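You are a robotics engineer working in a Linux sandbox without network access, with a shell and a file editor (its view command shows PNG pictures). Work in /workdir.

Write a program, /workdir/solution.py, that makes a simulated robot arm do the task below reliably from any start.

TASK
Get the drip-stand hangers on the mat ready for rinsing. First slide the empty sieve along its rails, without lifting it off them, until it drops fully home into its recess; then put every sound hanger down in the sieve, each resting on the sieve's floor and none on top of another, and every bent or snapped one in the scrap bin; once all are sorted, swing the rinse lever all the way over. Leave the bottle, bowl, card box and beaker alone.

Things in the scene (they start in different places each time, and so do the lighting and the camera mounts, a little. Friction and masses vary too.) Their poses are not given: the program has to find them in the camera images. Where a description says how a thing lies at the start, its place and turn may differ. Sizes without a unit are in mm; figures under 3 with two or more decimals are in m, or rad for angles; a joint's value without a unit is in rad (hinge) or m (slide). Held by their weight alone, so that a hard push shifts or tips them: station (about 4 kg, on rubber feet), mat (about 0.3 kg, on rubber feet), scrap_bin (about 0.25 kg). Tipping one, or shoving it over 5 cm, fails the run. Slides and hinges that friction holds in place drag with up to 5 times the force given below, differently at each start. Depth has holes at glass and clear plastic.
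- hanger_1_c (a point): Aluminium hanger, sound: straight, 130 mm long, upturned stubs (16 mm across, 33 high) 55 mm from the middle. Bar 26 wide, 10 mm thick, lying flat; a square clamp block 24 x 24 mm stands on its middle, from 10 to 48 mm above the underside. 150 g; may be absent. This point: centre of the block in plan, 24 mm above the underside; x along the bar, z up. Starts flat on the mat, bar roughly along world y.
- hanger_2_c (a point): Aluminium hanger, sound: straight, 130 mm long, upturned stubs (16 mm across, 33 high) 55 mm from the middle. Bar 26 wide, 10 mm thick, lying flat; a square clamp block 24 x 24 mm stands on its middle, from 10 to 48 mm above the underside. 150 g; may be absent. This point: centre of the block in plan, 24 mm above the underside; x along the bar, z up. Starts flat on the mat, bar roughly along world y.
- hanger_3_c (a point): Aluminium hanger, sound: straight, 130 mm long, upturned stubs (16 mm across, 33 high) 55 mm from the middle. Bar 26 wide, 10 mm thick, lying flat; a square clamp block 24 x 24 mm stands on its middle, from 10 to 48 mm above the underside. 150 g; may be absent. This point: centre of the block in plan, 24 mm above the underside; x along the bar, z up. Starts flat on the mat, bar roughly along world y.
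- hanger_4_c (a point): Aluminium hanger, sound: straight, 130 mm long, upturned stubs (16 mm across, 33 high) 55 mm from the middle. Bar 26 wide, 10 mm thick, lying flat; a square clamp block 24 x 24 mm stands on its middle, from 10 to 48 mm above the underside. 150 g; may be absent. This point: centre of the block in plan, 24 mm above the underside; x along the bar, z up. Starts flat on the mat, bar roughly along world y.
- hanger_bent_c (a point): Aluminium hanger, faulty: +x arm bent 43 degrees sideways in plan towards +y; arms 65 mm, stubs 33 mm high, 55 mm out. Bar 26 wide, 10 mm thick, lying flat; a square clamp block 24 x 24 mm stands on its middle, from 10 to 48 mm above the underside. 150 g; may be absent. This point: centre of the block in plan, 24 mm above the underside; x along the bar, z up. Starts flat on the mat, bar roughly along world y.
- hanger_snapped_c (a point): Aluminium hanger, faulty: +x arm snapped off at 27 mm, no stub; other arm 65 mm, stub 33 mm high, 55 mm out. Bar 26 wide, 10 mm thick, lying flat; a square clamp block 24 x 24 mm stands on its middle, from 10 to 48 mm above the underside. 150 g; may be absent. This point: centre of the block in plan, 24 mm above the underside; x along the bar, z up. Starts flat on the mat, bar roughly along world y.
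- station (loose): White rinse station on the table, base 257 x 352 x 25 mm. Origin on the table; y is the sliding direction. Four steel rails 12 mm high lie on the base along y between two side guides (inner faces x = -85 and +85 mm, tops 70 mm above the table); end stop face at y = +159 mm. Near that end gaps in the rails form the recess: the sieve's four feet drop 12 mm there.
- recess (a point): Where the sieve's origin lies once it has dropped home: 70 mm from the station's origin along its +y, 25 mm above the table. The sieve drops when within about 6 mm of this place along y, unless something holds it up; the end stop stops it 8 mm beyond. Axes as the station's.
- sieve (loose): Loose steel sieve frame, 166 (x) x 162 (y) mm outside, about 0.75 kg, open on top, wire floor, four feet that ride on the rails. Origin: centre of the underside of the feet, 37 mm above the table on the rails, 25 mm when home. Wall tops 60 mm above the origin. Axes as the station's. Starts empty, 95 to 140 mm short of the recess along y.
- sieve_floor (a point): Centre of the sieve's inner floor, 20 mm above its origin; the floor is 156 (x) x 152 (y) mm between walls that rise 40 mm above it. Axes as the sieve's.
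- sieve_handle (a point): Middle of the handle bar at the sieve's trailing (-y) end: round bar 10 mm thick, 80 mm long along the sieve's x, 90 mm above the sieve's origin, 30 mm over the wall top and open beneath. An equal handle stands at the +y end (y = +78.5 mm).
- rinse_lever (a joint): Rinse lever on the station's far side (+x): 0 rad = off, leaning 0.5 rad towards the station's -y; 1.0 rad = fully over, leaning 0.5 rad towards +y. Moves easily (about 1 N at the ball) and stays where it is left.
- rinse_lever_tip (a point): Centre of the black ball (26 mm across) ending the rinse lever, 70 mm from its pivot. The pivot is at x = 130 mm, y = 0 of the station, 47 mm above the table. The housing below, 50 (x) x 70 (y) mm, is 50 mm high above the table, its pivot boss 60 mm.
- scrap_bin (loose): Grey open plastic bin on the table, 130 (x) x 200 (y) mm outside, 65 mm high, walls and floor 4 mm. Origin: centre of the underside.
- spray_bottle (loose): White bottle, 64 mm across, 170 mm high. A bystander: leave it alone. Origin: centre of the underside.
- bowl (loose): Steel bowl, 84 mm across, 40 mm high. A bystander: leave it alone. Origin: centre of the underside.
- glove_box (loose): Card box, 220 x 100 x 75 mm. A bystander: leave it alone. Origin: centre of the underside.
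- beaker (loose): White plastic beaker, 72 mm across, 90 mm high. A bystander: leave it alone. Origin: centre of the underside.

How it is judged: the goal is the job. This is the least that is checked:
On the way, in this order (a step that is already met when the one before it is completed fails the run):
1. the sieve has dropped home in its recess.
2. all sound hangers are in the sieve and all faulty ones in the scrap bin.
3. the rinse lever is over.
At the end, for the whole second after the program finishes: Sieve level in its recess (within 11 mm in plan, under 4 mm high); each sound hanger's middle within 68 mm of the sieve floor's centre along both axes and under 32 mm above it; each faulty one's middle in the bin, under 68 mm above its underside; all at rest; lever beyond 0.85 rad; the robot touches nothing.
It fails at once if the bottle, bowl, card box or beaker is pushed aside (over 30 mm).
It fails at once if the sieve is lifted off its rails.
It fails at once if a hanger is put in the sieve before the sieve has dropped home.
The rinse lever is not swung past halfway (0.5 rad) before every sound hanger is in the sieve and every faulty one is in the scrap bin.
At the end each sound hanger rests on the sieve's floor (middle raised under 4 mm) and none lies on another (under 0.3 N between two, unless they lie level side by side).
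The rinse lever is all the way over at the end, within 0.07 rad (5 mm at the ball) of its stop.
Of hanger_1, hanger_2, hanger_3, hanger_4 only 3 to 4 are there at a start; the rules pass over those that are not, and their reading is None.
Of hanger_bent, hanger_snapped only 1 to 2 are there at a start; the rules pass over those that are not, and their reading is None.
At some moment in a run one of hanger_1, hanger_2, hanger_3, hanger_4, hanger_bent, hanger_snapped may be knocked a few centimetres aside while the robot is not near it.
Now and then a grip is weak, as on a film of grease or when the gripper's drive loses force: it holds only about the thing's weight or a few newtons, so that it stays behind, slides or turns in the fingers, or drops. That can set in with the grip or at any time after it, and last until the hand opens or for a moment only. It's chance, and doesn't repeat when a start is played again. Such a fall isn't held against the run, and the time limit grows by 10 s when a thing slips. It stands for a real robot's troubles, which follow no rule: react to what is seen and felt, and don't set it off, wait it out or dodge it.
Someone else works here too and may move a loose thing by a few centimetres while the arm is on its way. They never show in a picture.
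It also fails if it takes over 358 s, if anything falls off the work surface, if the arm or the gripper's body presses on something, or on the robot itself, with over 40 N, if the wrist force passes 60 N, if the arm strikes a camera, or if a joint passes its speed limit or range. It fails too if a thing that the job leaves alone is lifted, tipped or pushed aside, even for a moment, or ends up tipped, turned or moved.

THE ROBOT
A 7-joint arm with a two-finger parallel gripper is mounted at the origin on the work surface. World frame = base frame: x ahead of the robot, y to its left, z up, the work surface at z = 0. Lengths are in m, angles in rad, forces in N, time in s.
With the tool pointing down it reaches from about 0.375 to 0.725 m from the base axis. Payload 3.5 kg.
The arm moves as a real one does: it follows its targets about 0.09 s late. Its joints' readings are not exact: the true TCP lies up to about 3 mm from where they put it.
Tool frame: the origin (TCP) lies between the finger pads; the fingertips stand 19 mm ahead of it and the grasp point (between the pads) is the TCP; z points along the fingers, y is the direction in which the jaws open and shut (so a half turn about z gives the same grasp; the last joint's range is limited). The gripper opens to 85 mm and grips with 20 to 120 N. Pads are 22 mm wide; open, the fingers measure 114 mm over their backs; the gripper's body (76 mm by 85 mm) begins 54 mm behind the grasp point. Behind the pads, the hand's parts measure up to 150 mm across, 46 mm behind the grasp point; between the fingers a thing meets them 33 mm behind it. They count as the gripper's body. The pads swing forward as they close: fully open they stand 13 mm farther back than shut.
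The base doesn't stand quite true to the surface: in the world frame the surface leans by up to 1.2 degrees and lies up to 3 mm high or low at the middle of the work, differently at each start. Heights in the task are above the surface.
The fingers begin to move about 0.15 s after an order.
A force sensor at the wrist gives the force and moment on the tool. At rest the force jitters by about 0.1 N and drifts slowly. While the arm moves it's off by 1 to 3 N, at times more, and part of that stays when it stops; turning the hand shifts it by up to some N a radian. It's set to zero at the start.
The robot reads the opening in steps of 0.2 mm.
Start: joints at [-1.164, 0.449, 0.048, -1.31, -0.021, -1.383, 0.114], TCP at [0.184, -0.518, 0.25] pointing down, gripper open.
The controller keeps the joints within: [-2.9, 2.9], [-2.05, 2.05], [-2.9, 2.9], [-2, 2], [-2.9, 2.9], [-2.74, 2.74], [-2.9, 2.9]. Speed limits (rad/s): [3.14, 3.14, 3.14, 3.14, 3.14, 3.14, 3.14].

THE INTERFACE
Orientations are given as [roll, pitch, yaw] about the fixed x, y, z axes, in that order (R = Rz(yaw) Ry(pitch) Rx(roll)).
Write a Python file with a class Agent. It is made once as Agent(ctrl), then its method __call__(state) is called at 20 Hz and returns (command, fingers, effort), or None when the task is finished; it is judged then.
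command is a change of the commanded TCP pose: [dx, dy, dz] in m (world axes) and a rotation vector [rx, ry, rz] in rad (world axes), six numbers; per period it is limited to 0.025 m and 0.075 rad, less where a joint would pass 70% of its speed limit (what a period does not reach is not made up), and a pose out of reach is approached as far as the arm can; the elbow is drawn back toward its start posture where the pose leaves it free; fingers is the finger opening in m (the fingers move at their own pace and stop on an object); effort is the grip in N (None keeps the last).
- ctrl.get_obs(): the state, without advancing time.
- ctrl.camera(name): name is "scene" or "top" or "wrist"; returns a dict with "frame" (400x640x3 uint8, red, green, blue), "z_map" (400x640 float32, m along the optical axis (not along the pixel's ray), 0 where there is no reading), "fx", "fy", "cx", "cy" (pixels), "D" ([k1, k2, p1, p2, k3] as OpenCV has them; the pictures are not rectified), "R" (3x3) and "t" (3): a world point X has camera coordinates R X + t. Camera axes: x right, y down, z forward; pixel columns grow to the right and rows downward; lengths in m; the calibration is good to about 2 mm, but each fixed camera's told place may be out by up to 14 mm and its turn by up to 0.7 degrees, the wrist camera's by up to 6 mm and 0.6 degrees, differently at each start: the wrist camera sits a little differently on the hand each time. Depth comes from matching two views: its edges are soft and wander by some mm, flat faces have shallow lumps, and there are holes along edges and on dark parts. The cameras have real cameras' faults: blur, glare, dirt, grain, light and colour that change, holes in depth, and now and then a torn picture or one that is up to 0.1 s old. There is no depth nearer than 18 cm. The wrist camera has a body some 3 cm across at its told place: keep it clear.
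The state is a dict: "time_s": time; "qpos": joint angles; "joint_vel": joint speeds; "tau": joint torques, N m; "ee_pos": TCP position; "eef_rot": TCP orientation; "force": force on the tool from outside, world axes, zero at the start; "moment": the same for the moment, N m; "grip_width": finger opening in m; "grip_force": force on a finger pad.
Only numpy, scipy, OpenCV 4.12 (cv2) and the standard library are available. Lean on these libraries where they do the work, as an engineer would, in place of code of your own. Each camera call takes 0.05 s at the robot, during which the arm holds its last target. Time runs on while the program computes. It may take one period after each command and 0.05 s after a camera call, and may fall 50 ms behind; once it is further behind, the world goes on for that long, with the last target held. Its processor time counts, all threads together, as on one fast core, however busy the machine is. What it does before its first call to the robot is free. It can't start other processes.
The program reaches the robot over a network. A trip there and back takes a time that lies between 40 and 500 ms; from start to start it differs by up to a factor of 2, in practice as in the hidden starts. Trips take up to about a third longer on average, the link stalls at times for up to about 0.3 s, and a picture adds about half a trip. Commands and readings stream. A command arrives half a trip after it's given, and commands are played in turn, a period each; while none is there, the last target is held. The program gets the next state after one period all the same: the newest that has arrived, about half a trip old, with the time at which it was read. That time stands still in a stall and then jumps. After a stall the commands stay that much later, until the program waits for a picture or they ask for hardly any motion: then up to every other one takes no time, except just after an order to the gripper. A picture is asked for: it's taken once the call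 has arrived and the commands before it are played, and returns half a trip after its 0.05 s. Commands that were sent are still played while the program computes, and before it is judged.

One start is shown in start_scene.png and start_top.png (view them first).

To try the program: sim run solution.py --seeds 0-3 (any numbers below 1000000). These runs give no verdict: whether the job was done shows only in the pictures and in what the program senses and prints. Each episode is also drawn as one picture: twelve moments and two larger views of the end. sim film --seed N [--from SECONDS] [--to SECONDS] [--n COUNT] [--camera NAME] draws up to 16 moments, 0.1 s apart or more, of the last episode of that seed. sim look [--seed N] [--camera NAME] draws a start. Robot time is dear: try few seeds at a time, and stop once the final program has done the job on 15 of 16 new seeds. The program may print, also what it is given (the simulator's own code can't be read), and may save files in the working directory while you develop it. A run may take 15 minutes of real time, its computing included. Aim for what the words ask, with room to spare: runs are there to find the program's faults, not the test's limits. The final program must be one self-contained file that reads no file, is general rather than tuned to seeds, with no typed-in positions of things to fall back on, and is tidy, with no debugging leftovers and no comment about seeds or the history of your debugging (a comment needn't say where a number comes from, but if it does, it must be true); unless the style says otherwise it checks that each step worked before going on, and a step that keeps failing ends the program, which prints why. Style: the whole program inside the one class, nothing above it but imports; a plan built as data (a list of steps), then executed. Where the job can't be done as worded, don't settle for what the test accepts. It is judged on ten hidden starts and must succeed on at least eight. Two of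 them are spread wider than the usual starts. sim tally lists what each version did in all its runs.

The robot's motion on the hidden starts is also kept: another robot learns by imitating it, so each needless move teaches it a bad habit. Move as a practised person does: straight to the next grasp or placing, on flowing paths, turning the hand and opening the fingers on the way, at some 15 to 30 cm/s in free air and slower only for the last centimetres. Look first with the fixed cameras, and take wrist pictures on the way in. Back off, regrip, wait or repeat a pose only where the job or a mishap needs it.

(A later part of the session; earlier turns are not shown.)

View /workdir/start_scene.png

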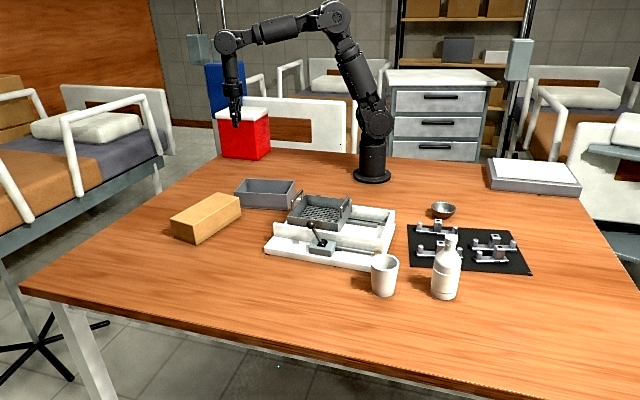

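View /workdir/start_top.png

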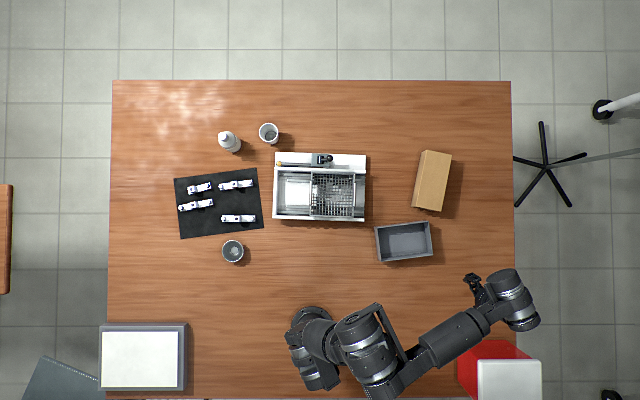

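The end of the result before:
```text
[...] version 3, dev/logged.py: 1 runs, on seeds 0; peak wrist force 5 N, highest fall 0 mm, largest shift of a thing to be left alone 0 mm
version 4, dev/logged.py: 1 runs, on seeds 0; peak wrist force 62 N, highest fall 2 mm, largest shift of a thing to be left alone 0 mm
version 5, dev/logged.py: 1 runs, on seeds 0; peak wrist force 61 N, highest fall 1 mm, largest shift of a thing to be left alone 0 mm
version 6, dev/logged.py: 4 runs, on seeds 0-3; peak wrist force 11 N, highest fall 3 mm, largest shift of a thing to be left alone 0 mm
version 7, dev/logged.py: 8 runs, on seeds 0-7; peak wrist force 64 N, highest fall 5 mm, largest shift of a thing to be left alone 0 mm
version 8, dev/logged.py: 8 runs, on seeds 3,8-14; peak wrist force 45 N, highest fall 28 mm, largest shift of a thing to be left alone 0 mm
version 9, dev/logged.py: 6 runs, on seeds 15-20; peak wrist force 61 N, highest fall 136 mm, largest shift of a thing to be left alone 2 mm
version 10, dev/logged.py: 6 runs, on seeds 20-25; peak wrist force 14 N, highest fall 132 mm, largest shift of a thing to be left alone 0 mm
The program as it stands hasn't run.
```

```bash
cd /workdir/dev && cat rp.py; ls -la runs | tail -30; du -sh runs; awk 'length>120' ../solution.py | wc -l
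```

```text
from sec import *
from v import cloud
def read(tag):
    f=open(f'runs/{tag}.pkl','rb');d={'pic':[],'log':[]}
    try:
        while 1: k,v=pickle.load(f);d[k].append(v)
    except Exception: pass
    return d['pic'],d['log']
def load(tag,k):
    pics,log=read(tag)
    a=Agent(C({'obs':log[0][0]})); a.__dict__.update(pickle.loads(pics[k][3]))
    return a,(a.digest(pics[k][1]) if pics[k][0]=='wrist' else pics[k][1]),pics,log
def show(c):
    X=cloud(c); h=np.clip((X[...,2]+.02)/.15,0,1)
    hm=cv2.applyColorMap((h*255).astype(np.uint8),cv2.COLORMAP_TURBO); hm[c['z_map']==0]=0
    return np.hstack([c['frame'][...,::-1],hm])
-rw-r--r-- 1 agent agent 35205029 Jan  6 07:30 20519972_85.pkl
-rw-r--r-- 1 agent agent     4704 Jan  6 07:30 20519972_85.txt
-rw-r--r-- 1 agent agent 33539102 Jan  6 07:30 20548062_44.pkl
-rw-r--r-- 1 agent agent     5209 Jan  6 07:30 20548062_44.txt
-rw-r--r-- 1 agent agent 29861831 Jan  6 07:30 20551528_85.pkl
-rw-r--r-- 1 agent agent     4427 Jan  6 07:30 20551528_85.txt
-rw-r--r-- 1 agent agent 35212947 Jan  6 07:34 20771462_23.pkl
-rw-r--r-- 1 agent agent     6528 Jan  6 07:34 20771462_23.txt
-rw-r--r-- 1 agent agent 11060424 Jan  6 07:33 20771469_98.pkl
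-rw-r--r-- 1 agent agent     4039 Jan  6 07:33 20771469_98.txt
-rw-r--r-- 1 agent agent 38947664 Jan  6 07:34 20771537_37.pkl
-rw-r--r-- 1 agent agent     6409 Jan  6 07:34 20771537_37.txt
-rw-r--r-- 1 agent agent 48383767 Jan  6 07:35 20771552_66.pkl
-rw-r--r-- 1 agent agent    11298 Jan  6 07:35 20771552_66.txt
-rw-r--r-- 1 agent agent 29858246 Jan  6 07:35 20806647_91.pkl
-rw-r--r-- 1 agent agent     5978 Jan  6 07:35 20806647_91.txt
-rw-r--r-- 1 agent agent 20066867 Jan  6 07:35 20885344_70.pkl
-rw-r--r-- 1 agent agent     5372 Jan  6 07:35 20885344_70.txt
-rw-r--r-- 1 agent agent 40809333 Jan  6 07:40 21092788_65.pkl
-rw-r--r-- 1 agent agent    10893 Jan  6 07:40 21092788_65.txt
-rw-r--r-- 1 agent agent 44556782 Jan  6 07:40 21092810_10.pkl
-rw-r--r-- 1 agent agent     9874 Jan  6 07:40 21092810_10.txt
-rw-r--r-- 1 agent agent 49791482 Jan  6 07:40 21092812_87.pkl
-rw-r--r-- 1 agent agent    14501 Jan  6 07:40 21092812_87.txt
-rw-r--r-- 1 agent agent 14795156 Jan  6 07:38 21092871_91.pkl
-rw-r--r-- 1 agent agent     2881 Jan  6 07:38 21092871_91.txt
-rw-r--r-- 1 agent agent 33333870 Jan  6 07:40 21139308_57.pkl
-rw-r--r-- 1 agent agent     6476 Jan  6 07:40 21139308_57.txt
-rw-r--r-- 1 agent agent 67108864 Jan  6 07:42 21223289_70.pkl
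-rw-r--r-- 1 agent agent    47122 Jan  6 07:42 21223289_70.txt
914M	runs
0
```

```bash
cd /workdir/dev && cat > t9.py <<'E'
from rp import *
import glob,os
for f in sorted(glob.glob('runs/*.pkl')):
    tag=os.path.basename(f)[:-4]
    pics,log=read(tag)
    ks=[i for i,p in enumerate(pics) if p[0]=='top']
    if len(ks)<2: continue
    out=[]
    for k in (ks[0],ks[-1]):
        try:
            a=Agent(C({'obs':log[0][0]})); a.__dict__.update(pickle.loads(pics[ks[-1]][3]))
            a.ctrl=SimpleNamespace(camera=lambda n:pics[k][1])
            v=a.top_view()
            b=a.match(v,'bin',a.bin.p,0.06,a.yaw(a.bin.R)+np.radians(np.arange(-16,17,4)))
            r=[]
            for h in a.contents(a.bin):
                loc=a.to_local(a.bin,a.to_world(h,[0,0,.024]))
                d=np.linalg.norm(a.to_local(b,v.points)[:,:2]-loc[:2],axis=1)
                r.append((np.percentile(v.heights[d<.012],75)*1000).round() if (d<.012).any() else None)
            l=a.to_local(b,v.points); ins=(np.abs(l[:,:2])<[.045,.08]).all(1)
            out.append((round(b.misfit,4),((b.p-a.bin.p)*1000).round()[:2].tolist(),r,round(np.mean(v.heights[ins]>.02),2),ins.sum()))
        except Exception as e: out.append(repr(e))
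    print(tag,out)
E
sed -i '1a from types import SimpleNamespace' t9.py; python3 t9.py | sed 's/np.float[0-9]*//g;s/np.int64//g'
```

```text
19910650_47 [((0.0122), [-16.0, 12.0], [(5.0)], (0.0), (970)), ((0.0143), [0.0, 0.0], [(5.0)], (0.09), (976))]
19910674_35 [((0.012), [-4.0, 4.0], [(7.0)], (0.0), (934)), ((0.0134), [-4.0, 4.0], [(52.0)], (0.11), (932))]
19910948_91 [((0.0119), [-4.0, 0.0], [(5.0)], (0.0), (925)), ((0.0139), [-4.0, 0.0], [(51.0)], (0.11), (928))]
19970300_9 [((0.0128), [-8.0, -4.0], [(5.0), (2.0)], (0.0), (920)), ((0.0152), [-8.0, -4.0], [(50.0), (47.0)], (0.2), (910))]
19996731_15 [((0.0122), [-4.0, -4.0], [(2.0)], (0.0), (883)), ((0.0137), [-4.0, 0.0], [(13.0)], (0.06), (887))]
20014650_15 [((0.0123), [0.0, -4.0], [(6.0)], (0.0), (947)), ((0.0138), [0.0, -4.0], [(53.0)], (0.1), (940))]
20032771_13 [((0.0127), [0.0, 0.0], [(6.0)], (0.02), (971)), ((0.0135), [0.0, 0.0], [(49.0)], (0.08), (949))]
20337962_34 [((0.0119), [12.0, -24.0], [(8.0), (5.0)], (0.0), (911)), ((0.0148), [0.0, 0.0], [(9.0), (7.0)], (0.17), (910))]
20436939_86 [((0.013), [-8.0, -12.0], [(5.0), (5.0)], (0.0), (899)), ((0.0145), [0.0, 4.0], [(50.0), (47.0)], (0.17), (899))]
20436950_6 [((0.0125), [0.0, 0.0], [(6.0)], (0.0), (905)), ((0.0137), [0.0, 0.0], [(48.0)], (0.09), (907))]
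20436978_7 [((0.0111), [0.0, 0.0], [(6.0)], (0.1), (1054)), ((0.0137), [0.0, 0.0], [(53.0)], (0.12), (943))]
20437035_54 [((0.0118), [12.0, 12.0], [(7.0), (5.0)], (0.0), (945)), ((0.0145), [-8.0, 4.0], [(13.0), (49.0)], (0.11), (951))]
20519972_85 [((0.0122), [0.0, -4.0], [(6.0)], (0.0), (932)), ((0.0136), [0.0, -4.0], [(51.0)], (0.08), (935))]
20548062_44 [((0.0125), [16.0, 28.0], [(6.0)], (0.0), (912)), ((0.0142), [-4.0, 0.0], [(47.0)], (0.11), (923))]
20551528_85 [((0.0125), [0.0, 0.0], [(6.0)], (0.02), (942)), ((0.0139), [0.0, 0.0], [(7.0)], (0.08), (938))]
20771462_23 [((0.0121), [0.0, 4.0], [(4.0)], (0.0), (921)), ((0.0136), [0.0, -4.0], [(28.0)], (0.11), (918))]
20771537_37 [((0.0115), [-24.0, 4.0], [(6.0), (3.0)], (0.0), (980)), ((0.0145), [-4.0, 0.0], [(50.0), (49.0)], (0.15), (974))]
20771552_66 [((0.0123), [32.0, 16.0], [(5.0), (4.0)], (0.0), (901)), ((0.016), [0.0, -4.0], [(52.0), (31.0)], (0.23), (909))]
21092788_65 [((0.0116), [20.0, -20.0], [(5.0)], (0.0), (903)), ((0.0129), [0.0, -4.0], [(48.0)], (0.09), (907))]
21092810_10 [((0.0114), [-8.0, 0.0], [(6.0)], (0.0), (937)), ((0.0126), [-8.0, 4.0], [(28.0)], (0.12), (939))]
21092812_87 [((0.0126), [-28.0, -16.0], [(4.0)], (0.0), (935)), ((0.0134), [-8.0, 0.0], [(26.0)], (0.11), (942))]
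21139308_57 [((0.012), [32.0, 12.0], [(5.0)], (0.12), (1016)), ((0.0136), [0.0, -4.0], [(28.0)], (0.12), (912))]
21223289_70 [((0.0127), [4.0, 4.0], [(6.0)], (0.0), (897)), ((0.0212), [52.0, 60.0], [(527.0)], (0.7), (1549))]
```

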